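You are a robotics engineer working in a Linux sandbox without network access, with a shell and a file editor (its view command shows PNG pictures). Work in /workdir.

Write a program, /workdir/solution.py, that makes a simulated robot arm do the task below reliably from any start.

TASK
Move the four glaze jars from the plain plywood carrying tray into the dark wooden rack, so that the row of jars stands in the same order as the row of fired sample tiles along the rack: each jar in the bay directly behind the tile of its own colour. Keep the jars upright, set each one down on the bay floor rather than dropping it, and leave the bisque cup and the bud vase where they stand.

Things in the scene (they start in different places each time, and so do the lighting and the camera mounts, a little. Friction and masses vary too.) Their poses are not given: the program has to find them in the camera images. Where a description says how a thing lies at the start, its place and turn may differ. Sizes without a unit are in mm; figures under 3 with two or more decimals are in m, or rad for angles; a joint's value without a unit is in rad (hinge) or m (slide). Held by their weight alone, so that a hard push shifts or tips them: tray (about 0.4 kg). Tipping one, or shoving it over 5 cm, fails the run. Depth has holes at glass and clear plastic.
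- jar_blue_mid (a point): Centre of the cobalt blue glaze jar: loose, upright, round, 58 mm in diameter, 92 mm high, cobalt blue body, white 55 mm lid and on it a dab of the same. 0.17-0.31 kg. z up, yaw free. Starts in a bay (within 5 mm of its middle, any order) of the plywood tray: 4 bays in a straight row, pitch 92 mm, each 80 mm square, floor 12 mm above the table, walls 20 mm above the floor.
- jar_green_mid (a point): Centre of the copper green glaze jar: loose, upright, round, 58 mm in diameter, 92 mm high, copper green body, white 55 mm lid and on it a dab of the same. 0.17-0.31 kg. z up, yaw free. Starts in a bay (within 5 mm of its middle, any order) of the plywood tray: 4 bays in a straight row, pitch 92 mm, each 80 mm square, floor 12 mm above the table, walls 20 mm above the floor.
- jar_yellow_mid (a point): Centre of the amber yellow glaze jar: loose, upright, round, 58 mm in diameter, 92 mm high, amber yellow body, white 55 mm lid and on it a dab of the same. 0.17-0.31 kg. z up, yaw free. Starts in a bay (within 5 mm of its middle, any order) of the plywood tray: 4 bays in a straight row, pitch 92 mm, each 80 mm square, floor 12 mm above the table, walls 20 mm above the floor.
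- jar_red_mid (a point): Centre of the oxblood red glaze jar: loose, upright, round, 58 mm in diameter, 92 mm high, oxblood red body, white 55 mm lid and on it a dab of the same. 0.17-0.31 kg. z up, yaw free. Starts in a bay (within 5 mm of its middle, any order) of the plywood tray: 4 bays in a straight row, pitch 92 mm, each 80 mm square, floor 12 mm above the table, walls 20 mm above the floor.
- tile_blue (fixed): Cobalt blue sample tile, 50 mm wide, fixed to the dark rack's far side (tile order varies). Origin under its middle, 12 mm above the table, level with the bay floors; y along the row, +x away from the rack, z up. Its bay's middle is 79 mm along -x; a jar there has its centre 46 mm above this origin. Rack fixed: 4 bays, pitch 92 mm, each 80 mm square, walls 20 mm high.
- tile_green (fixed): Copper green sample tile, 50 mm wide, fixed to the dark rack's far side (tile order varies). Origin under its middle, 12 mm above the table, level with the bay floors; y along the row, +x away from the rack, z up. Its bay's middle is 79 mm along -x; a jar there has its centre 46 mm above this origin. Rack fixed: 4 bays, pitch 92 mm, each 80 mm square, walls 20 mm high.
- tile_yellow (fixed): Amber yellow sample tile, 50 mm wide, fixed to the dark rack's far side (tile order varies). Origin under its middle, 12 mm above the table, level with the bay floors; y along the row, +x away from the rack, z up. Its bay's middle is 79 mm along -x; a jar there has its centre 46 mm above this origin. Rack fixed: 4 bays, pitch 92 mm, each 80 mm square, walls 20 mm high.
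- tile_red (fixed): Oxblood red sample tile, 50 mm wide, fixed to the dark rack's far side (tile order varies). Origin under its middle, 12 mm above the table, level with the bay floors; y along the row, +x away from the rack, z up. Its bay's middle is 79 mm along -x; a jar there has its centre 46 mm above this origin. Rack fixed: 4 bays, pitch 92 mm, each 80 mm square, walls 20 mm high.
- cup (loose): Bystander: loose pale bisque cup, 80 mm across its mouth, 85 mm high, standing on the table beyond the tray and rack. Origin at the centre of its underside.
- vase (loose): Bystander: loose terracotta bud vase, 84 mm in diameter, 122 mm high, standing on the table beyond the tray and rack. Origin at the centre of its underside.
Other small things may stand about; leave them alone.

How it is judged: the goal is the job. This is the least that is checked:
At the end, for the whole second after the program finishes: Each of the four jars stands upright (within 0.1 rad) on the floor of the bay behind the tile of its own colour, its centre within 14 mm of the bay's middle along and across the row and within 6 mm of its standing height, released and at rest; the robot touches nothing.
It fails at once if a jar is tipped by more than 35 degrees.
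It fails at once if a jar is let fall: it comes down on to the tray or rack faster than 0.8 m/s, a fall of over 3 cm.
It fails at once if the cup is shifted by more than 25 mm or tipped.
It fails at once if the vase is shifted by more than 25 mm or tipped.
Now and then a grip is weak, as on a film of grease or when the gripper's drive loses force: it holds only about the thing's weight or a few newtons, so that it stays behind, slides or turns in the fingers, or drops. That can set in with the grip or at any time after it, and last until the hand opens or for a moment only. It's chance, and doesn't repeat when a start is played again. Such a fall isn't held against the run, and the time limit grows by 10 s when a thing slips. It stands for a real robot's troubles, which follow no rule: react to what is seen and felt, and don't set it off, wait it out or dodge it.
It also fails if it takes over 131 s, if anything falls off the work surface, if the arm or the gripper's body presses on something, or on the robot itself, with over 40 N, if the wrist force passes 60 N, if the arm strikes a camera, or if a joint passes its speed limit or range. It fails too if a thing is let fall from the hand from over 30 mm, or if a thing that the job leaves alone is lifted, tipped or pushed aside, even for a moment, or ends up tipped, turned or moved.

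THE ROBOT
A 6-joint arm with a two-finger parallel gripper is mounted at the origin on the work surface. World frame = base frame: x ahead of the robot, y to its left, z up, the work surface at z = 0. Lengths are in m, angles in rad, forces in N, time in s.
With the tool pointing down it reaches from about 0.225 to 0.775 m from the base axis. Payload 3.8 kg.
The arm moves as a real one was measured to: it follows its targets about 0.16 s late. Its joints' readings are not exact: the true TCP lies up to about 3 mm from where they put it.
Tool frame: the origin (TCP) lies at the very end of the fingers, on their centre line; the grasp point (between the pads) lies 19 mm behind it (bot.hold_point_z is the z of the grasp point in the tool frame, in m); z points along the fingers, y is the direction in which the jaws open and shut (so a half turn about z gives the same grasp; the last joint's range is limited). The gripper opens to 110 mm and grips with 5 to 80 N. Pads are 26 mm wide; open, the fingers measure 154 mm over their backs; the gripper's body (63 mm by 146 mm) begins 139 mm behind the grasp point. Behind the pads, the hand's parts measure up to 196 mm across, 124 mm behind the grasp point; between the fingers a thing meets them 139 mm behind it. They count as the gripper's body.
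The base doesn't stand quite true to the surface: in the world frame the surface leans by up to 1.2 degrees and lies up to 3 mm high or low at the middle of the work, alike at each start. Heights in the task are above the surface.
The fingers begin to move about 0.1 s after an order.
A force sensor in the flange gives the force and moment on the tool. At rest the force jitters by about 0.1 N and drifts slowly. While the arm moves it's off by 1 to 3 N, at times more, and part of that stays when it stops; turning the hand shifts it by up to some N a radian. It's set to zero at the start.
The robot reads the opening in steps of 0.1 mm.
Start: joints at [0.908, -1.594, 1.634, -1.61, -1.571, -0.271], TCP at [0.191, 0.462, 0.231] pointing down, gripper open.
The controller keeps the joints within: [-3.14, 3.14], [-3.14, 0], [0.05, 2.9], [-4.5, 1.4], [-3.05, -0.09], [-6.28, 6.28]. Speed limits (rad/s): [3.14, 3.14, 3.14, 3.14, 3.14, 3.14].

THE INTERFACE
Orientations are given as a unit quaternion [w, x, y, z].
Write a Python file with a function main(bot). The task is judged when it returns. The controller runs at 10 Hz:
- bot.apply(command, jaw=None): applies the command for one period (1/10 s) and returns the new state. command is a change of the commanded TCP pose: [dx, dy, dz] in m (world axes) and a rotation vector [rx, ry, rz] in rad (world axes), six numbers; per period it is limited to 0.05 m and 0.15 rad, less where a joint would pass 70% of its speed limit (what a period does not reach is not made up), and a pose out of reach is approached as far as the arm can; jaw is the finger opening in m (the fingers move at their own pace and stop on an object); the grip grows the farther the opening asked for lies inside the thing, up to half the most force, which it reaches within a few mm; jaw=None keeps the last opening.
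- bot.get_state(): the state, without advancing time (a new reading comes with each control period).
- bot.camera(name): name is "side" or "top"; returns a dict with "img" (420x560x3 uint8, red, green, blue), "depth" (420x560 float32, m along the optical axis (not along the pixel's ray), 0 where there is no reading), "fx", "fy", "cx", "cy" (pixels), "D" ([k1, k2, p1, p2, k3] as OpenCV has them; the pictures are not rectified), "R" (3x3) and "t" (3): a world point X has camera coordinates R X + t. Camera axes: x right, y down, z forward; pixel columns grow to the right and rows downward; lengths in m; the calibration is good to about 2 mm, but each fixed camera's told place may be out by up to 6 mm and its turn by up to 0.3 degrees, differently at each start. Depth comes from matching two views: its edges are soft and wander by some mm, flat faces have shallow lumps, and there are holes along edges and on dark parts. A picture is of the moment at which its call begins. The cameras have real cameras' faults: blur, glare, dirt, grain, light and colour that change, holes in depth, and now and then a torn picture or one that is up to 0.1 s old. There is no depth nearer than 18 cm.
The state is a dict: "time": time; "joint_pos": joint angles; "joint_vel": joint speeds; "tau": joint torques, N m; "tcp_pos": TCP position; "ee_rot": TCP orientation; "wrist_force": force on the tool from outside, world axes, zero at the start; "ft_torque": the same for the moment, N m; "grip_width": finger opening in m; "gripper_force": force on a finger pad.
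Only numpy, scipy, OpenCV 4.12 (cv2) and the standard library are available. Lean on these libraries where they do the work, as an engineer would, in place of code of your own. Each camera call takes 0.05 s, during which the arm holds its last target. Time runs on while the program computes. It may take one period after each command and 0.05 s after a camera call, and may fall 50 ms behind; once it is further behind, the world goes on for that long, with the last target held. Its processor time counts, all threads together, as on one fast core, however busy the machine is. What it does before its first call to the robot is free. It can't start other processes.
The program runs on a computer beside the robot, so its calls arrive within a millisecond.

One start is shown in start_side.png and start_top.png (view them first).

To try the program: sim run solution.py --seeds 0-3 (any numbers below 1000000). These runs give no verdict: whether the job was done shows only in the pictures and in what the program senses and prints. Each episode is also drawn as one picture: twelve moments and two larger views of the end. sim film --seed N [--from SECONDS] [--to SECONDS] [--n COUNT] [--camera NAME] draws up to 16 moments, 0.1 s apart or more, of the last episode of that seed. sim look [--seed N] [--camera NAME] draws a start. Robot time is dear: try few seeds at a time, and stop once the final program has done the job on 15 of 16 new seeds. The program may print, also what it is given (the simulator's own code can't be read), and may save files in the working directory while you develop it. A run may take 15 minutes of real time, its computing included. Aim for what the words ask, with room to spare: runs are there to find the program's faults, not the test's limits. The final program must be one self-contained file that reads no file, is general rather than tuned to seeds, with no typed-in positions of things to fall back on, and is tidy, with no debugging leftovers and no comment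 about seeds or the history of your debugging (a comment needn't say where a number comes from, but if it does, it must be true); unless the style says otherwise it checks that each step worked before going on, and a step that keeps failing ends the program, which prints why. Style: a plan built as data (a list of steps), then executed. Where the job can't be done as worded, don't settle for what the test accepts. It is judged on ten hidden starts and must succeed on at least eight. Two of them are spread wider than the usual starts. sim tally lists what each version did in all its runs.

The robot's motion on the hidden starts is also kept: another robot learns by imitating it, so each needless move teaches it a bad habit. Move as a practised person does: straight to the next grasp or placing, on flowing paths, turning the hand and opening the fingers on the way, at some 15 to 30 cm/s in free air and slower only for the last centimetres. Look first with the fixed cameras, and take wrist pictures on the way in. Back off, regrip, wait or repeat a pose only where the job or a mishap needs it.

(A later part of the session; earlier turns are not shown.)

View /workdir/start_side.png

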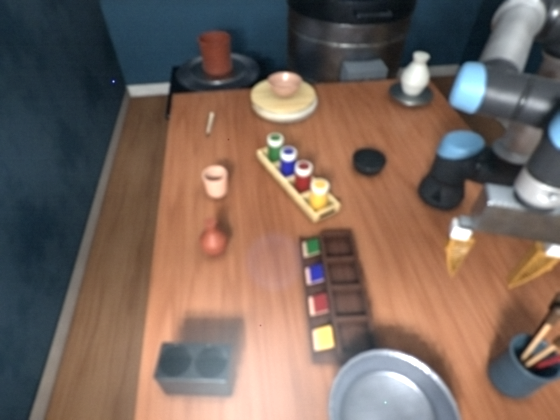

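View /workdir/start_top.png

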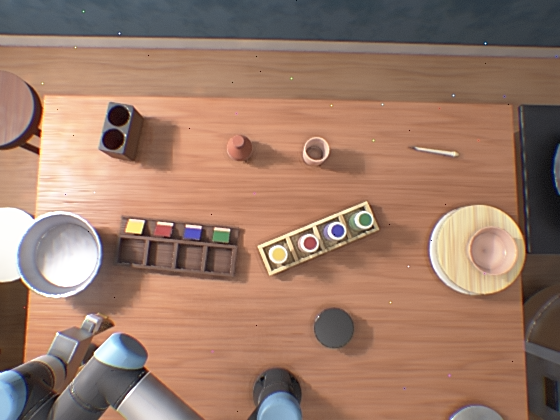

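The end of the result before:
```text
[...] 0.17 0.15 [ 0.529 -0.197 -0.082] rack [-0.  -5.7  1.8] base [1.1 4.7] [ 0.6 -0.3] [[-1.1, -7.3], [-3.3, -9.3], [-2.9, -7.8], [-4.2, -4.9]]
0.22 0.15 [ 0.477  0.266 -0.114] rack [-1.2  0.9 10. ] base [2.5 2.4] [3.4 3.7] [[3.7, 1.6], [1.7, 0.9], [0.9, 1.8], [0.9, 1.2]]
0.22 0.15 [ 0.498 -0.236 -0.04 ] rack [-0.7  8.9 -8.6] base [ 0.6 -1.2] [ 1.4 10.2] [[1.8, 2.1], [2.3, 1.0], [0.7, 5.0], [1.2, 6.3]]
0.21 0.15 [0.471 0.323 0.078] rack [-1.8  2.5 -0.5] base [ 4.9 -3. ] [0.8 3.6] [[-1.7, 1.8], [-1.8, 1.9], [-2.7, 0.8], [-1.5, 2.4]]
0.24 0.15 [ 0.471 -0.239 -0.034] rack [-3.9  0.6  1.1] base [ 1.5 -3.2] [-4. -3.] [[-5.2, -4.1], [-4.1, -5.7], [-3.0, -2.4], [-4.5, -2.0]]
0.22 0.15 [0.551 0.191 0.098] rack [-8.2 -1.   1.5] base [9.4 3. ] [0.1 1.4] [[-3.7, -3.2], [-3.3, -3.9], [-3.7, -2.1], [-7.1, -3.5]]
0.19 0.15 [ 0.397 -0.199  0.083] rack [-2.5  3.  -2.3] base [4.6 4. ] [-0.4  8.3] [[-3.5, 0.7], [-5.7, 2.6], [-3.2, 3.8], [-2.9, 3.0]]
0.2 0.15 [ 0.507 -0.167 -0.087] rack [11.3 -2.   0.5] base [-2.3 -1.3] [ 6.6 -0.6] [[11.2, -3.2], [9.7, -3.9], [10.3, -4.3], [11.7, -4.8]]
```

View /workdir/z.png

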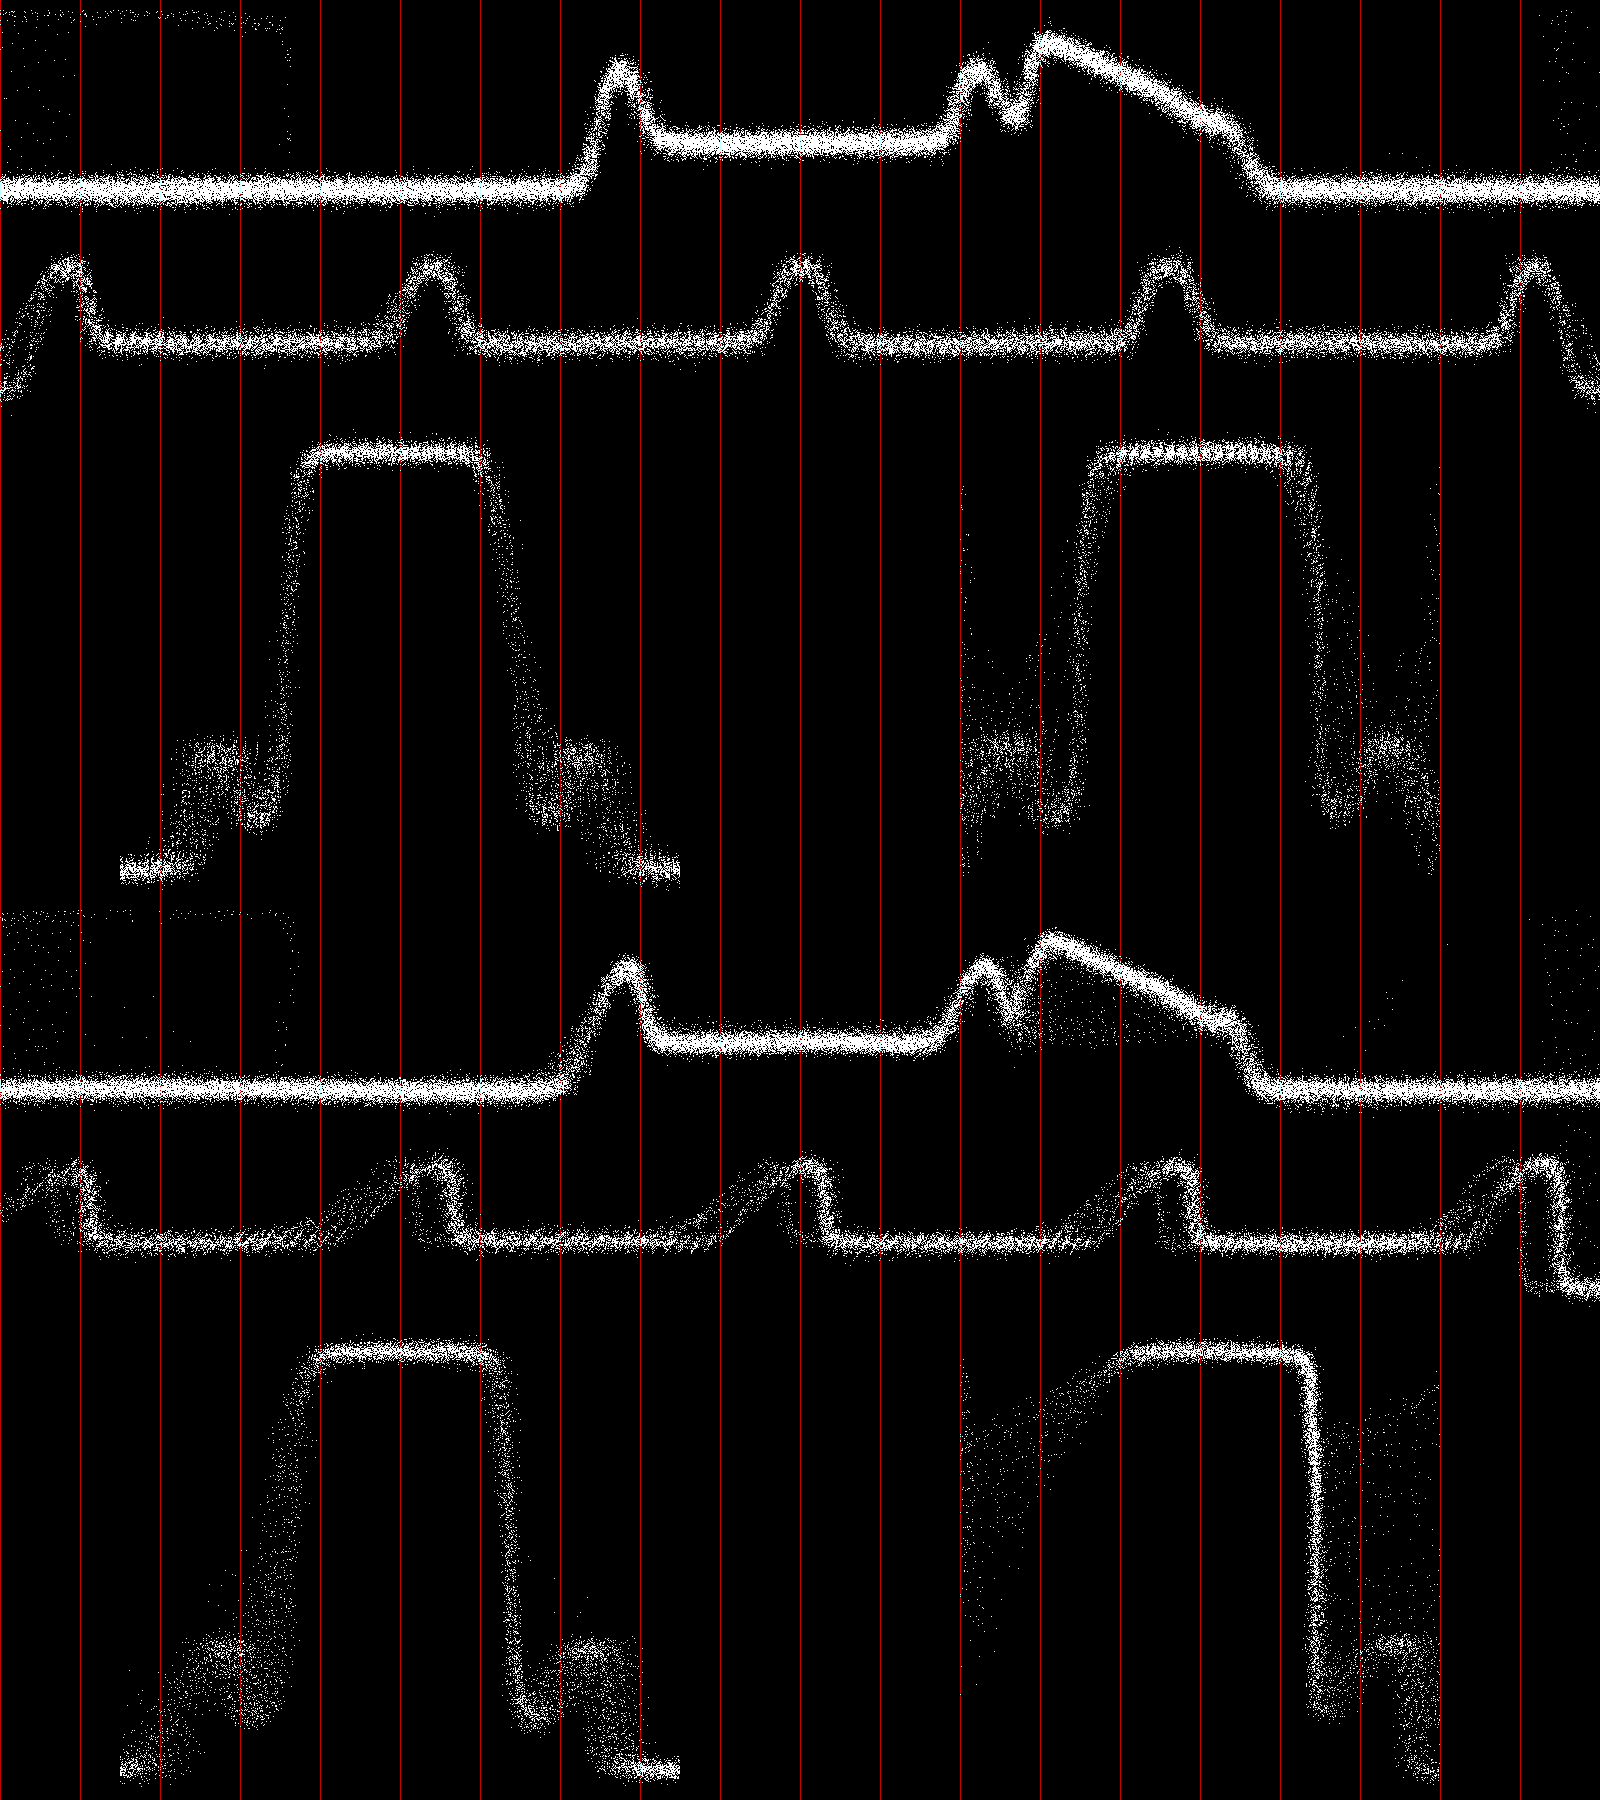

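```bash
cd /workdir; sed -n '1,/return P,co/p' p1.py > p2.py; cat >> p2.py <<'E'
im=np.zeros((800,1600,3),'u1')
for k,n in enumerate(('top','side')):
    A=[]
    for d in D:
        P,co=cloud(d[n]);A.append(P[(np.hypot(*P[:,:2].T)<.12)&(P[:,2]<.2)])
    A=np.vstack(A);r=np.hypot(*A[:,:2].T);a=np.arctan2(A[:,1],A[:,0])-(0.1,0.89)[k]
    m=abs(a)<1.0
    print(n,[(int(z*1000),round(np.median(r[m&(abs(A[:,2]-z)<.005)])*1000,1)) for z in np.arange(.01,.14,.01)])
    im[np.clip(780-A[m,2]*3800,0,799).astype(int),(k*400+r[m]*3300).astype(int)]=255
    m=(A[:,2]>.035)&(A[:,2]<.09)
    im[(200+400*k-A[m,0]*1600).astype(int),(1200-A[m,1]*1600).astype(int)]=255
cv2.imwrite('z.png',im)
E
python3 p2.py
```

View /workdir/z.png

```text
top [(10, np.float64(76.1)), (20, np.float64(73.9)), (30, np.float64(71.4)), (40, np.float64(69.3)), (50, np.float64(66.6)), (60, np.float64(63.9)), (69, np.float64(61.0)), (80, np.float64(59.4)), (90, np.float64(58.7)), (99, np.float64(58.3)), (110, np.float64(58.3)), (120, np.float64(58.3)), (130, np.float64(58.1))]
side [(10, np.float64(76.1)), (20, np.float64(75.8)), (30, np.float64(73.1)), (40, np.float64(70.2)), (50, np.float64(67.2)), (60, np.float64(64.2)), (69, np.float64(61.5)), (80, np.float64(58.9)), (90, np.float64(58.3)), (99, np.float64(58.7)), (110, np.float64(58.9)), (120, np.float64(59.0)), (130, np.float64(59.2))]
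```

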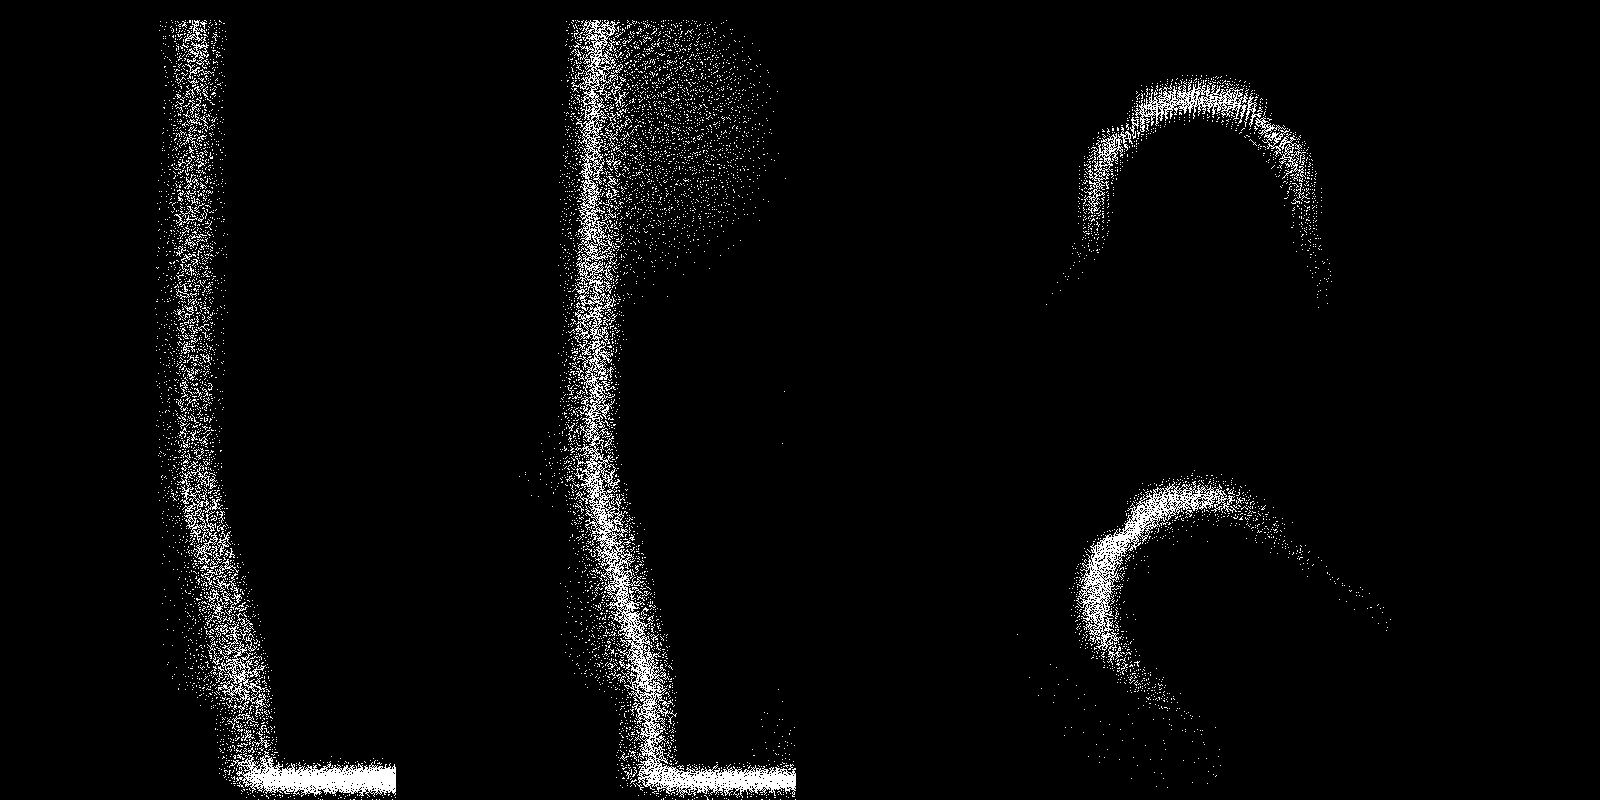

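```bash
cd /workdir; cat > solution.py <<'E'
"""Move four glaze jars from the tray into the rack, each behind the tile of its colour.

Shapes are found in the depth pictures, colours in both colour pictures. The job is
laid out as a list of steps; each step checks its outcome, and after a mishap the
scene is looked at again and the rest of the list is made anew.

Positions are (x, y, height above the work surface) in m unless they say otherwise.
"""
import itertools
from collections import Counter, namedtuple

import cv2
import numpy as np
from scipy import ndimage
from scipy.interpolate import BSpline
from scipy.optimize import least_squares
from scipy.spatial.transform import Rotation

# The things
HUES = {"red": 355.0, "yellow": 48.0, "green": 130.0, "blue": 235.0}
JAR_RADIUS, JAR_HEIGHT = 0.029, 0.092
FLOOR, WALL_TOP = 0.012, 0.032
PITCH, BAY_HALF, WALL = 0.092, 0.040, 0.011
BAY_OFFSETS = PITCH * np.array([-1.5, -0.5, 0.5, 1.5])
TILE_OFFSET = 0.079

# The robot
PERIOD = 0.1
BASE_PROFILE = ([0.015, 0.080], [0.076, 0.0585])  # heights, and the base's radii there
JAW_OPEN, JAW_SHUT = 0.088, 0.046
FINGER_THICKNESS = 0.022
GRIP_HEIGHT = 0.036  # of the fingertips above the jar's underside
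SPEED, TOUCH_SPEED, ACCELERATION, TURN_RATE = 0.28, 0.015, 0.8, 1.0
BUMP_FORCE = 9.0

# The height map
MAP_ORIGIN, MAP_SHAPE, CELL = np.array([0.08, -0.70]), (200, 350), 0.004

MAX_TRIES = 4
UP = np.array([0.0, 0.0, 1.0])

Step = namedtuple("Step", "action colour")
Cloud = namedtuple("Cloud", "points rgb")
Jar = namedtuple("Jar", "centre axis")


class Mishap(Exception):
    """A step did not work; it may work after a fresh look."""


class GiveUp(Exception):
    """The job cannot be finished."""


# ---------------------------------------------------------------- geometry

def in_row_frame(points, pose):
    """Coordinates across and along a row of bays at pose (x, y, yaw)."""
    c, s = np.cos(pose[2]), np.sin(pose[2])
    dx, dy = points[..., 0] - pose[0], points[..., 1] - pose[1]
    return c * dx + s * dy, c * dy - s * dx


def from_nearest_bay(along):
    return np.abs(np.abs(np.abs(along) - PITCH) - PITCH / 2)


def intersect(a, b):
    """Signed distance to the common part of two solids that meet at a right angle."""
    return np.hypot(np.maximum(a, 0), np.maximum(b, 0)) + np.minimum(np.maximum(a, b), 0)


def rack_distance(pose, points):
    across, along = in_row_frame(points, pose)
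    height = points[:, 2]
    outline = intersect(np.abs(across) - BAY_HALF - WALL,
                        np.abs(along) - BAY_OFFSETS[-1] - BAY_HALF - WALL)
    bay = intersect(np.abs(across) - BAY_HALF, from_nearest_bay(along) - BAY_HALF)
    walls = intersect(np.maximum(outline, -bay), height - WALL_TOP)
    return np.minimum.reduce([walls, intersect(outline, height - FLOOR), height])


def jar_distance(jar, points):
    offset = points - jar.centre
    axial = offset @ jar.axis
    radial = np.linalg.norm(offset - np.outer(axial, jar.axis), axis=1)
    return intersect(radial - JAR_RADIUS, np.abs(axial) - JAR_HEIGHT / 2)


def standing_jar(xy, floor=FLOOR):
    return Jar(np.array([xy[0], xy[1], floor + JAR_HEIGHT / 2]), UP)


def ground_distance(a, b):
    return np.linalg.norm(a[..., :2] - b[..., :2], axis=-1)


def robust_fit(residual, guess):
    return least_squares(residual, guess, loss="soft_l1", f_scale=0.002, ftol=1e-5, max_nfev=30)


def cell_of(points):
    cells = np.round((points[..., :2] - MAP_ORIGIN) / CELL).astype(int)
    cells = np.clip(cells, 0, np.array(MAP_SHAPE) - 1)
    return cells[..., 0], cells[..., 1]


def cell_centres():
    return MAP_ORIGIN + CELL * np.moveaxis(np.indices(MAP_SHAPE), 0, -1)


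def disc(radius):
    size = 2 * round(radius / CELL) + 1
    return cv2.getStructuringElement(cv2.MORPH_ELLIPSE, (size, size))


def height_map(points):
    """Highest point in each cell; a cell without one takes its nearest neighbour's."""
    heights = np.full(MAP_SHAPE, -np.inf)
    np.maximum.at(heights, cell_of(points), points[:, 2])
    nearest = ndimage.distance_transform_edt(np.isinf(heights), return_distances=False,
                                             return_indices=True)
    return np.maximum(heights[tuple(nearest)], 0).astype(np.float32)


# ---------------------------------------------------------------- perception

class Camera:
    """A fixed camera. Its first look registers it to the surface and the robot's base."""

    def __init__(self, bot, name):
        self.bot, self.name = bot, name
        self.rays = self.plane = self.shift = None

    def look(self):
        shots = [self.bot.camera(self.name) for _ in range(3)]
        shot = shots[0]
        if self.rays is None:
            self.rays = self.pixel_rays(shot)
        depth = self.median(*(s["depth"] for s in shots)).ravel()
        rgb = self.median(*(s["img"] for s in shots)).reshape(-1, 3)
        points = (self.rays * depth[:, None] - shot["t"]) @ np.asarray(shot["R"])
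        keep = ((depth > 0) & (np.abs(points[:, 0] - 0.38) < 0.5) & (np.abs(points[:, 1]) < 0.7)
                & (points[:, 2] > -0.04) & (points[:, 2] < 0.2))
        points, rgb = points[keep], rgb[keep]
        if self.plane is None:
            self.plane = self.fit_surface(points[::7])
        points[:, 2] -= points[:, :2] @ self.plane[:2] + self.plane[2]
        if self.shift is None:
            self.shift = self.fit_base(points)
        points[:, :2] -= self.shift
        return Cloud(points, rgb)

    @staticmethod
    def median(a, b, c):
        return np.maximum(np.minimum(a, b), np.minimum(np.maximum(a, b), c))

    @staticmethod
    def pixel_rays(shot):
        matrix = np.array([[shot["fx"], 0, shot["cx"]], [0, shot["fy"], shot["cy"]], [0, 0, 1]])
        rows, columns = np.indices(shot["depth"].shape, dtype=float)
        pixels = np.dstack([columns, rows]).reshape(-1, 1, 2)
        rays = cv2.undistortPoints(pixels, matrix, np.asarray(shot["D"], float)).reshape(-1, 2)
        return np.c_[rays, np.ones(len(rays))]

    @staticmethod
    def fit_surface(points):
        """(a, b, c) of the surface z = a x + b y + c."""
        design = np.c_[points[:, :2], np.ones(len(points))]
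        plane = np.zeros(3)
        for band in (0.03, 0.012, 0.006, 0.004):
            near = np.abs(points[:, 2] - design @ plane) < band
            plane = np.linalg.lstsq(design[near], points[near, 2], rcond=None)[0]
        return plane

    @staticmethod
    def fit_base(points):
        """Where the camera sees the base's axis, which truly is at the origin."""
        origin = np.zeros(2)
        base = points[(ground_distance(points, origin) < 0.09)
                      & (points[:, 2] > 0.04) & (points[:, 2] < 0.12)]
        if len(base) < 80:
            return origin
        radii = np.interp(base[:, 2], *BASE_PROFILE)
        axis = robust_fit(lambda xy: ground_distance(base, xy) - radii, origin).x
        return axis if np.linalg.norm(axis) < 0.016 else origin


def match_rack(heights):
    """Rough pose of the rack: the best match of its relief, tiles on the far side."""
    half = 56
    grid = CELL * (np.moveaxis(np.indices((2 * half + 1,) * 2), 0, -1) - half)
    relief = np.minimum(heights, 0.06)
    matches = []
    for yaw in np.radians(np.arange(-70, 71, 5)):
        across, along = in_row_frame(grid, (0, 0, yaw))
        inside, beside = np.abs(along) < 0.19, from_nearest_bay(along)
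        model = np.zeros(across.shape, np.float32)
        model[inside & (across > 0) & (across < 0.11)] = FLOOR
        model[inside & (np.abs(across) < BAY_HALF + WALL)] = WALL_TOP
        model[(np.abs(across) < BAY_HALF) & (beside < BAY_HALF)] = FLOOR
        model[(np.abs(across - TILE_OFFSET) < 0.022) & (beside < 0.025)] = 0.029
        mask = ((np.abs(across - 0.03) < 0.095) & (np.abs(along) < 0.2)).astype(np.float32)
        misfit = cv2.matchTemplate(relief, cv2.GaussianBlur(model, (0, 0), 1), cv2.TM_SQDIFF,
                                   mask=mask)
        least, _, (column, row), _ = cv2.minMaxLoc(misfit)
        x, y = MAP_ORIGIN + CELL * (np.array([row, column]) + half)
        matches.append((least / mask.sum(), x, y, yaw))
    misfit, *pose = min(matches)
    if misfit > 0.010 ** 2:
        raise Mishap("the rack is not to be seen")
    return np.array(pose)


def find_rack(clouds, heights):
    pose = match_rack(heights)
    points = clouds["top"].points
    for _ in range(2):
        across, along = in_row_frame(points, pose)
        near = points[(across > -0.07) & (across < 0.046) & (np.abs(along) < 0.2)
                      & (points[:, 2] < 0.04)]
        pose = robust_fit(lambda p: rack_distance(p, near), pose).x
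    return pose


def measure_standing_jar(clouds, xy):
    """The jar on a bay floor near xy, from the first camera that sees its lid; else None."""
    for cloud in clouds.values():
        points = cloud.points[np.abs(cloud.points[:, 2] - 0.085) < 0.04]
        centre = np.array(xy[:2])
        for _ in range(2):
            near = points[ground_distance(points, centre) < 0.042]
            if len(near) < 40:
                break
            centre = robust_fit(lambda c: jar_distance(standing_jar(c), near), centre).x
        else:
            lid = near[ground_distance(near, centre) < 0.02, 2]
            if len(lid) >= 15 and np.percentile(np.abs(lid - FLOOR - JAR_HEIGHT), 70) < 0.006:
                return standing_jar(centre)
    return None


def find_jars(clouds, heights):
    """The four jars in the order of their row, and the yaw across that row."""
    lids = (np.abs(heights - FLOOR - JAR_HEIGHT) < 0.014).astype(np.uint8)
    lids = cv2.morphologyEx(lids, cv2.MORPH_OPEN, disc(0.012))
    _, _, stats, centroids = cv2.connectedComponentsWithStats(lids)
    shares = stats[:, cv2.CC_STAT_AREA] * CELL ** 2 / (np.pi * JAR_RADIUS ** 2)
    spots = MAP_ORIGIN + CELL * centroids[(shares > 0.4) & (shares < 1.4), ::-1]
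    found = filter(None, (measure_standing_jar(clouds, xy) for xy in spots))
    for row in itertools.combinations(sorted(found, key=lambda jar: jar.centre[1]), 4):
        spread = np.array([jar.centre[:2] for jar in row])
        spread -= spread.mean(axis=0)
        along = BAY_OFFSETS @ spread
        along /= np.linalg.norm(along)
        if np.abs(spread - np.outer(BAY_OFFSETS, along)).max() < 0.018:
            return row, np.arctan2(-along[0], along[1])
    raise Mishap("no row of four jars is to be seen")


def hue_votes(rgb):
    """How strongly some pixels speak for each glaze; washed-out ones say little."""
    if len(rgb) < 4:
        return np.zeros(len(HUES))
    hue, saturation, value = cv2.cvtColor(rgb[None].astype(np.float32) / 255,
                                          cv2.COLOR_RGB2HSV)[0].T
    apart = (hue[:, None] - list(HUES.values()) + 180) % 360 - 180
    weight = saturation * np.minimum(value / 0.2, 1)
    return weight @ np.exp(-(apart / 32) ** 2) / len(rgb)


def name_colours(clouds, spots, what):
    """The glaze at each of four spots, each glaze being there once."""
    votes = np.array([sum(hue_votes(c.rgb[np.linalg.norm(c.points - spot, axis=1) < 0.014])
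                          for c in clouds.values()) for spot in spots])
    ranked = sorted((votes[range(4), order].sum(), order)
                    for order in itertools.permutations(range(4)))
    if ranked[-1][0] - ranked[-2][0] < 0.06:
        raise Mishap(f"the colours of the {what} cannot be told apart")
    return [list(HUES)[i] for i in ranked[-1][1]]


class Scene:
    """The jars, the bays they belong in, and the relief of everything else."""

    def __init__(self, clouds):
        heights = height_map(clouds["top"].points)
        self.rack = find_rack(clouds, heights)
        jars, self.tray_yaw = find_jars(clouds, heights)
        dabs = [jar.centre + UP * JAR_HEIGHT / 2 for jar in jars]
        self.jars = dict(zip(name_colours(clouds, dabs, "jars"), jars))

        across = np.array([np.cos(self.rack[2]), np.sin(self.rack[2]), 0])
        bays = np.r_[self.rack[:2], FLOOR] + np.outer(BAY_OFFSETS, np.cross(UP, across))
        tiles = bays + TILE_OFFSET * across + 0.018 * UP
        self.bays = dict(zip(name_colours(clouds, tiles, "tiles"), bays))

        self.ground = heights
        for jar in jars:
            covered = ground_distance(cell_centres(), jar.centre) < JAR_RADIUS + 0.02
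            self.ground[covered] = np.minimum(self.ground[covered], WALL_TOP)

    def is_home(self, colour):
        jar = self.jars[colour]
        off = in_row_frame(jar.centre, np.r_[self.bays[colour][:2], self.rack[2]])
        return (np.abs(off).max() < 0.013 and jar.axis[2] > np.cos(0.08)
                and abs(jar.centre[2] - FLOOR - JAR_HEIGHT / 2) < 0.005)

    def relief(self, without=None):
        heights = self.ground.copy()
        for colour, jar in self.jars.items():
            if colour != without:
                radius = JAR_RADIUS + np.linalg.norm(jar.axis[:2]) * JAR_HEIGHT / 2
                heights[ground_distance(cell_centres(), jar.centre) < radius] = (
                    jar.centre[2] + JAR_HEIGHT / 2)
        return heights


# ---------------------------------------------------------------- motion

def find_route(start, end, relief, yaw, loaded):
    """The shortest clear arch for the fingertips: up from start, across, down on to end.

    A jar is taken past its neighbours rather than high over them if that is about as short.
    """
    span = ground_distance(start, end)
    if span < 0.008:
        return np.linspace(start, end, 20)
    ahead = np.r_[(end - start)[:2] / span, 0]
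    aside = np.cross(UP, ahead)
    if loaded:
        levels = GRIP_HEIGHT + np.array([0.056, 0.072, 0.1, 0.132, 0.16, 0.23])
        swerves = (0, 0.05, -0.05, 0.085, -0.085, 0.12, -0.12)
    else:
        levels, swerves = (0.135, 0.165, 0.23), (0,)

    def ends(point, sense):
        """Three control points for each way of leaving a point."""
        options = []
        for level, swerve in itertools.product(levels, swerves):
            top = np.r_[point[:2], max(level, point[2])]
            bend = top - UP * np.clip(top[2] - point[2] - 0.024, 0, 0.045)
            lead = min(0.04 if swerve else 0.11, span / 2.5)
            options.append([bend, top, top + sense * lead * ahead + swerve * aside])
        return options

    controls = np.array([a + b[::-1] for a, b in itertools.product(ends(start, 1), ends(end, -1))])
    basis = BSpline([0, 0, 0, 1, 2, 3, 4, 4, 4], np.eye(6), 2)(np.linspace(0, 4, 81))
    routes = basis @ controls
    cost = (np.linalg.norm(np.diff(routes, axis=1), axis=2).sum(axis=1)
            + routes[:, 0, 2] + routes[:, -1, 2] + routes[:, :, 2].mean(axis=1))

    # Discs that stand for the fingers and the jar: (offset, reach below the tips, grown relief)
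    opening = 2 * JAR_RADIUS if loaded else JAW_OPEN
    finger = (opening + FINGER_THICKNESS) / 2 * np.array([np.cos(yaw), np.sin(yaw), 0])
    round_fingers = cv2.dilate(relief, disc(0.028 if loaded else 0.02))
    parts = [(finger, 0, round_fingers), (-finger, 0, round_fingers)]
    if loaded:
        parts.append((0, GRIP_HEIGHT, cv2.dilate(relief, disc(JAR_RADIUS + 0.014))))
    for route in routes[np.argsort(cost)]:
        free = route[(ground_distance(route, start) > 0.012) & (ground_distance(route, end) > 0.012)]
        if all(np.all(free[:, 2] - below > grown[cell_of(free + offset)] + 0.008)
               for offset, below, grown in parts):
            return np.vstack([start, route, end])
    raise Mishap("there is no clear way")


def pace(route, turn, end_speed):
    """A route as one point for each period, with the share of the turn made by then."""
    length = np.r_[0, np.cumsum(np.linalg.norm(np.diff(route, axis=0), axis=1))]
    s, ds = np.linspace(0, max(length[-1], 1e-4), 300, retstep=True)
    points = np.column_stack([np.interp(s, length, axis) for axis in route.T])
    tangent = ndimage.gaussian_filter1d(np.gradient(points, ds, axis=0), min(0.005 / ds, 20),
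                                        axis=0, mode="nearest")
    curvature = np.linalg.norm(np.gradient(tangent, ds, axis=0), axis=1)
    share = np.cumsum(np.linalg.norm(tangent[:, :2], axis=1) + 0.02)
    share = (1 - np.cos(np.pi * share / share[-1])) / 2
    limit = np.minimum.reduce([np.full(len(s), SPEED),
                               np.sqrt(ACCELERATION / (curvature + 1e-6)),
                               TURN_RATE / (turn * np.gradient(share, ds) + 1e-6),
                               0.035 + 3.5 * (s[-1] - s)])
    limit[0], limit[-1] = 0, end_speed
    speed = np.sqrt((limit ** 2 + 2 * ACCELERATION * np.abs(s[:, None] - s)).min(axis=1))
    times = np.r_[0, np.cumsum(2 * ds / (speed[1:] + speed[:-1]))]
    ticks = np.linspace(0, times[-1], int(np.ceil(times[-1] / PERIOD)) + 1)[1:]
    return zip(np.column_stack([np.interp(ticks, times, axis) for axis in points.T]),
               np.interp(ticks, times, share))


class Arm:
    """Keeps the commanded pose, and turns heights above the surface into world z."""

    def __init__(self, bot, plane):
        self.bot, self.plane = bot, plane
        self.state = bot.get_state()
        self.target = self.position
        self.attitude = Rotation.from_quat(np.roll(self.state["ee_rot"], -1))

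    @property
    def position(self):
        tcp = np.asarray(self.state["tcp_pos"])
        return tcp - UP * (tcp[:2] @ self.plane[:2] + self.plane[2])

    @property
    def force(self):
        return np.asarray(self.state["wrist_force"])

    @property
    def width(self):
        return self.state["grip_width"]

    @property
    def yaw(self):
        jaws = self.attitude.apply([0, 1, 0])
        return np.arctan2(jaws[1], jaws[0])

    def pointing_down(self, yaw):
        """The nearer of the two attitudes whose jaws shut along yaw."""
        yaw = self.yaw + (yaw - self.yaw + np.pi / 2) % np.pi - np.pi / 2
        return Rotation.from_euler("xz", [np.pi, yaw + np.pi / 2])

    def tick(self, target=None, attitude=None, jaw=None):
        target = self.target if target is None else target
        attitude = self.attitude if attitude is None else attitude
        move = target - self.target
        move[2] += move[:2] @ self.plane[:2]
        turn = (attitude * self.attitude.inv()).as_rotvec()
        self.state = self.bot.apply(np.r_[move, turn], jaw=jaw)
        self.target, self.attitude = target, attitude

    def follow(self, route, attitude, jaw=None, end_speed=0.0, watch=None):
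        """Run along a route, turning on the way; stop if the hand meets something."""
        first, unloaded = self.attitude, self.force
        turn = (attitude * first.inv()).as_rotvec()
        for point, share in pace(route, np.linalg.norm(turn), end_speed):
            self.tick(point, Rotation.from_rotvec(share * turn) * first, jaw)
            if np.linalg.norm(self.force - unloaded) > BUMP_FORCE:
                raise Mishap("the hand met something on its way")
            if watch:
                watch()

    def wait_for(self, condition, seconds, jaw=None):
        for _ in range(round(seconds / PERIOD)):
            self.tick(jaw=jaw)
            if condition():
                return True
        return False


# ---------------------------------------------------------------- the job

class Job:
    """The actions that steps name. Each raises Mishap unless it has worked."""

    def __init__(self, bot):
        self.bot = bot
        self.cameras = [Camera(bot, "top"), Camera(bot, "side")]
        self.arm = self.scene = None

    def look(self):
        return {camera.name: camera.look() for camera in self.cameras}

    def survey(self, _):
        self.scene = Scene(self.look())
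        self.arm = Arm(self.bot, np.mean([camera.plane for camera in self.cameras], axis=0))

    def reach(self, colour):
        arm, jar = self.arm, self.scene.jars[colour]
        yaw = self.scene.tray_yaw
        tips = jar.centre + jar.axis * (GRIP_HEIGHT - JAR_HEIGHT / 2)
        route = find_route(arm.target, tips, self.scene.relief(), yaw, loaded=False)
        arm.follow(route, arm.pointing_down(yaw), JAW_OPEN)

    def holding(self):
        return abs(self.arm.width - 2 * JAR_RADIUS) < 0.005 and self.arm.state["gripper_force"] > 1

    def grip(self, colour):
        if not self.arm.wait_for(self.holding, 1.5, JAW_SHUT):
            raise Mishap("the fingers did not close on the jar")

    def check_hold(self):
        if self.arm.width < 0.05:
            raise Mishap("the jar slipped")

    def carry(self, colour):
        arm, yaw = self.arm, self.scene.rack[2]
        tips = self.scene.bays[colour] + UP * (GRIP_HEIGHT + 0.003)
        route = find_route(arm.target, tips, self.scene.relief(without=colour), yaw, loaded=True)
        arm.follow(route, arm.pointing_down(yaw), end_speed=TOUCH_SPEED, watch=self.check_hold)

    def set_down(self, colour):
        arm = self.arm
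        hanging = arm.force[2]
        while arm.force[2] - hanging < 2.5:
            if arm.target[2] < FLOOR + GRIP_HEIGHT - 0.012:
                raise Mishap("the bay's floor was not felt")
            arm.tick(arm.target - UP * TOUCH_SPEED * PERIOD)
        arm.tick(np.r_[arm.target[:2], arm.position[2]])
        self.scene.jars[colour] = standing_jar(self.scene.bays[colour])

    def release(self, _):
        if not self.arm.wait_for(lambda: self.arm.width > 0.07, 1.5, JAW_OPEN):
            raise Mishap("the fingers did not open")

    def withdraw(self, _):
        arm = self.arm
        arm.follow(np.array([arm.target, np.r_[arm.target[:2], 0.15]]), arm.attitude)

    def inspect(self, _):
        clouds = self.look()
        for colour, bay in self.scene.bays.items():
            jar = measure_standing_jar(clouds, bay)
            print(colour, jar and np.round((jar.centre - bay) * 1000, 1))


def make_plan(scene):
    order = sorted(scene.jars, key=lambda c: ground_distance(scene.jars[c].centre, scene.rack))
    return [Step(action, colour) for colour in order
            for action in ("reach", "grip", "carry", "set_down", "release")
            ] + [Step("withdraw", None), Step("inspect", None)]


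def main(bot):
    job = Job(bot)
    job.survey(None)
    for step in make_plan(job.scene):
        try:
            getattr(job, step.action)(step.colour)
        except Mishap as mishap:
            print(step, mishap)
            job.arm.wait_for(lambda: False, 1.5)
            return
E
cat > wrap.py <<'E'

import pickle as _pk, time as _tm
_main = main
_phase = ['']
def _wrapstep(name):
    f = getattr(Job, name)
    def g(self, *a, **k):
        _phase[0] = f'{name}:{a[0] if a else ""}'; _J[0] = self
        return f(self, *a, **k)
    setattr(Job, name, g)
_J = [None]
for _n in ('survey','reach','grip','carry','set_down','release','withdraw','inspect','put_aside','stand_back','resurvey','stand_up'):
    if hasattr(Job, _n): _wrapstep(_n)
class _B:
    def __init__(s, b): s.b = b; s.log = []; s.shots = []; s.hold_point_z = b.hold_point_z
    def get_state(s): return s.b.get_state()
    def camera(s, n):
        c = s.b.camera(n); s.shots.append((n, c)); return c
    def apply(s, c, jaw=None):
        if 'FAULT' in globals(): c, jaw = FAULT(s, c, jaw)
        st = s.b.apply(c, jaw=jaw); s.log.append((_phase[0], np.array(c), jaw, st)); return st
def main(bot):
    b = _B(bot)
    try: _main(b)
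    finally:
        import hashlib
        h = hashlib.md5(np.asarray(b.shots[0][1]['t']).tobytes()).hexdigest()[:5]
        print('log', h, 't', round(bot.get_state()['time'], 1))
        _pk.dump({'log': b.log, 'shots': b.shots, 'plane': _J[0].arm and _J[0].arm.plane}, open(f'logs/{h}.pkl', 'wb'))
E
cat > show.py <<'E'
import pickle,sys,numpy as np
np.set_printoptions(suppress=True,linewidth=200)
d=pickle.load(open(f'logs/{sys.argv[1]}.pkl','rb'));a,b=map(float,sys.argv[2:4]);pl=d['plane']
cmd=np.array([0.190916,0.462112,0.2311])
h=lambda p:np.r_[p[:2],p[2]-p[:2]@pl[:2]-pl[2]]
for ph,c,j,s in d['log']:
    cmd=cmd+c[:3]
    if a<=s['time']<=b: print(f"{s['time']:.2f} {ph:16s}",(h(s['tcp_pos'])*1e3).round(1),((cmd-s['tcp_pos'])*1e3).round(1),'F',s['wrist_force'].round(1),'T',s['ft_torque'].round(2),f"w {s['grip_width']*1e3:.1f} g {s['gripper_force']:.1f}")
E
cat > off.py <<'E'
import pickle,time,numpy as np,solution as S
class B:
    def __init__(s,d): s.d=d;s.i={'top':0,'side':0}
    def camera(s,n): s.i[n]+=1; return s.d[n][(s.i[n]-1)%4]
    def get_state(s): return s.d['state']
for i in range(12):
    j=S.Job(B(pickle.load(open(f'data/s{i}.pkl','rb'))));t=time.process_time();j.survey(None);t=time.process_time()-t
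    c=j.look();sc=j.scene
    print(i,round(t,2),list(sc.jars)[::-1],list(sc.bays)[::-1],[(k.shift*1e3).round(1).tolist() for k in j.cameras],((S.find_rack({'top':c['side']},S.height_map(c['top'].points))-sc.rack)*1e3).round(1),np.mean([(S.measure_standing_jar({'s':c['side']},k.centre).centre-k.centre)[:2]*1e3 for k in sc.jars.values()],0).round(1))
E
mkdir -p logs; python3 off.py
```

```text
0 1.38 ['blue', 'yellow', 'green', 'red'] ['green', 'yellow', 'blue', 'red'] [[4.7, 2.6], [-0.9, 0.8]] [-1.9  1.7 -0.3] [-2.2 -2. ]
1 1.2 ['green', 'blue', 'red', 'yellow'] ['blue', 'yellow', 'red', 'green'] [[-6.1, 7.7], [-0.2, -0.4]] [ -2.6  -0.2 -17.3] [-1.8  1.1]
2 1.06 ['yellow', 'blue', 'red', 'green'] ['green', 'yellow', 'blue', 'red'] [[4.4, 0.4], [5.3, 3.2]] [ 0.2  0.9 -3.8] [-0.7 -2.9]
3 1.07 ['blue', 'red', 'green', 'yellow'] ['blue', 'red', 'green', 'yellow'] [[1.9, -3.5], [0.7, 3.3]] [-0.4 -2.2 -4.1] [-0.1  0.5]
4 1.02 ['red', 'yellow', 'green', 'blue'] ['green', 'blue', 'yellow', 'red'] [[-2.6, 4.6], [-2.3, -4.0]] [-0.1  3.4  2.5] [-3.3  1. ]
5 1.05 ['yellow', 'red', 'green', 'blue'] ['green', 'yellow', 'red', 'blue'] [[-0.8, 2.1], [1.6, 0.8]] [-3.6  2.3 10.7] [-1.   2.3]
6 1.21 ['blue', 'green', 'red', 'yellow'] ['red', 'green', 'blue', 'yellow'] [[-2.7, -1.2], [-0.6, 6.9]] [-2.5  1.  -9.7] [-1.  -4.6]
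7 1.17 ['green', 'red', 'blue', 'yellow'] ['yellow', 'blue', 'green', 'red'] [[1.1, -3.0], [-0.3, 0.3]] [-0.4 -0.6  0.4] [-0.1 -1.4]
8 1.26 ['blue', 'green', 'yellow', 'red'] ['blue', 'yellow', 'red', 'green'] [[-2.4, -3.7], [-4.5, -5.6]] [-1.9  2.  -1. ] [-1.6 -2. ]
9 1.23 ['blue', 'yellow', 'red', 'green'] ['yellow', 'blue', 'red', 'green'] [[5.9, 3.0], [-1.8, -1.7]] [-0.2  3.8 -0.2] [3. 1.]
10 0.99 ['red', 'green', 'blue', 'yellow'] ['yellow', 'blue', 'green', 'red'] [[1.7, 3.8], [-2.8, 5.0]] [ 2.3  2.1 -0.2] [0.6 1.3]
11 1.15 ['red', 'blue', 'yellow', 'green'] ['blue', 'red', 'yellow', 'green'] [[-5.8, -1.7], [5.0, -3.9]] [0.4 0.1 2.3] [-0.2 -2.5]
```

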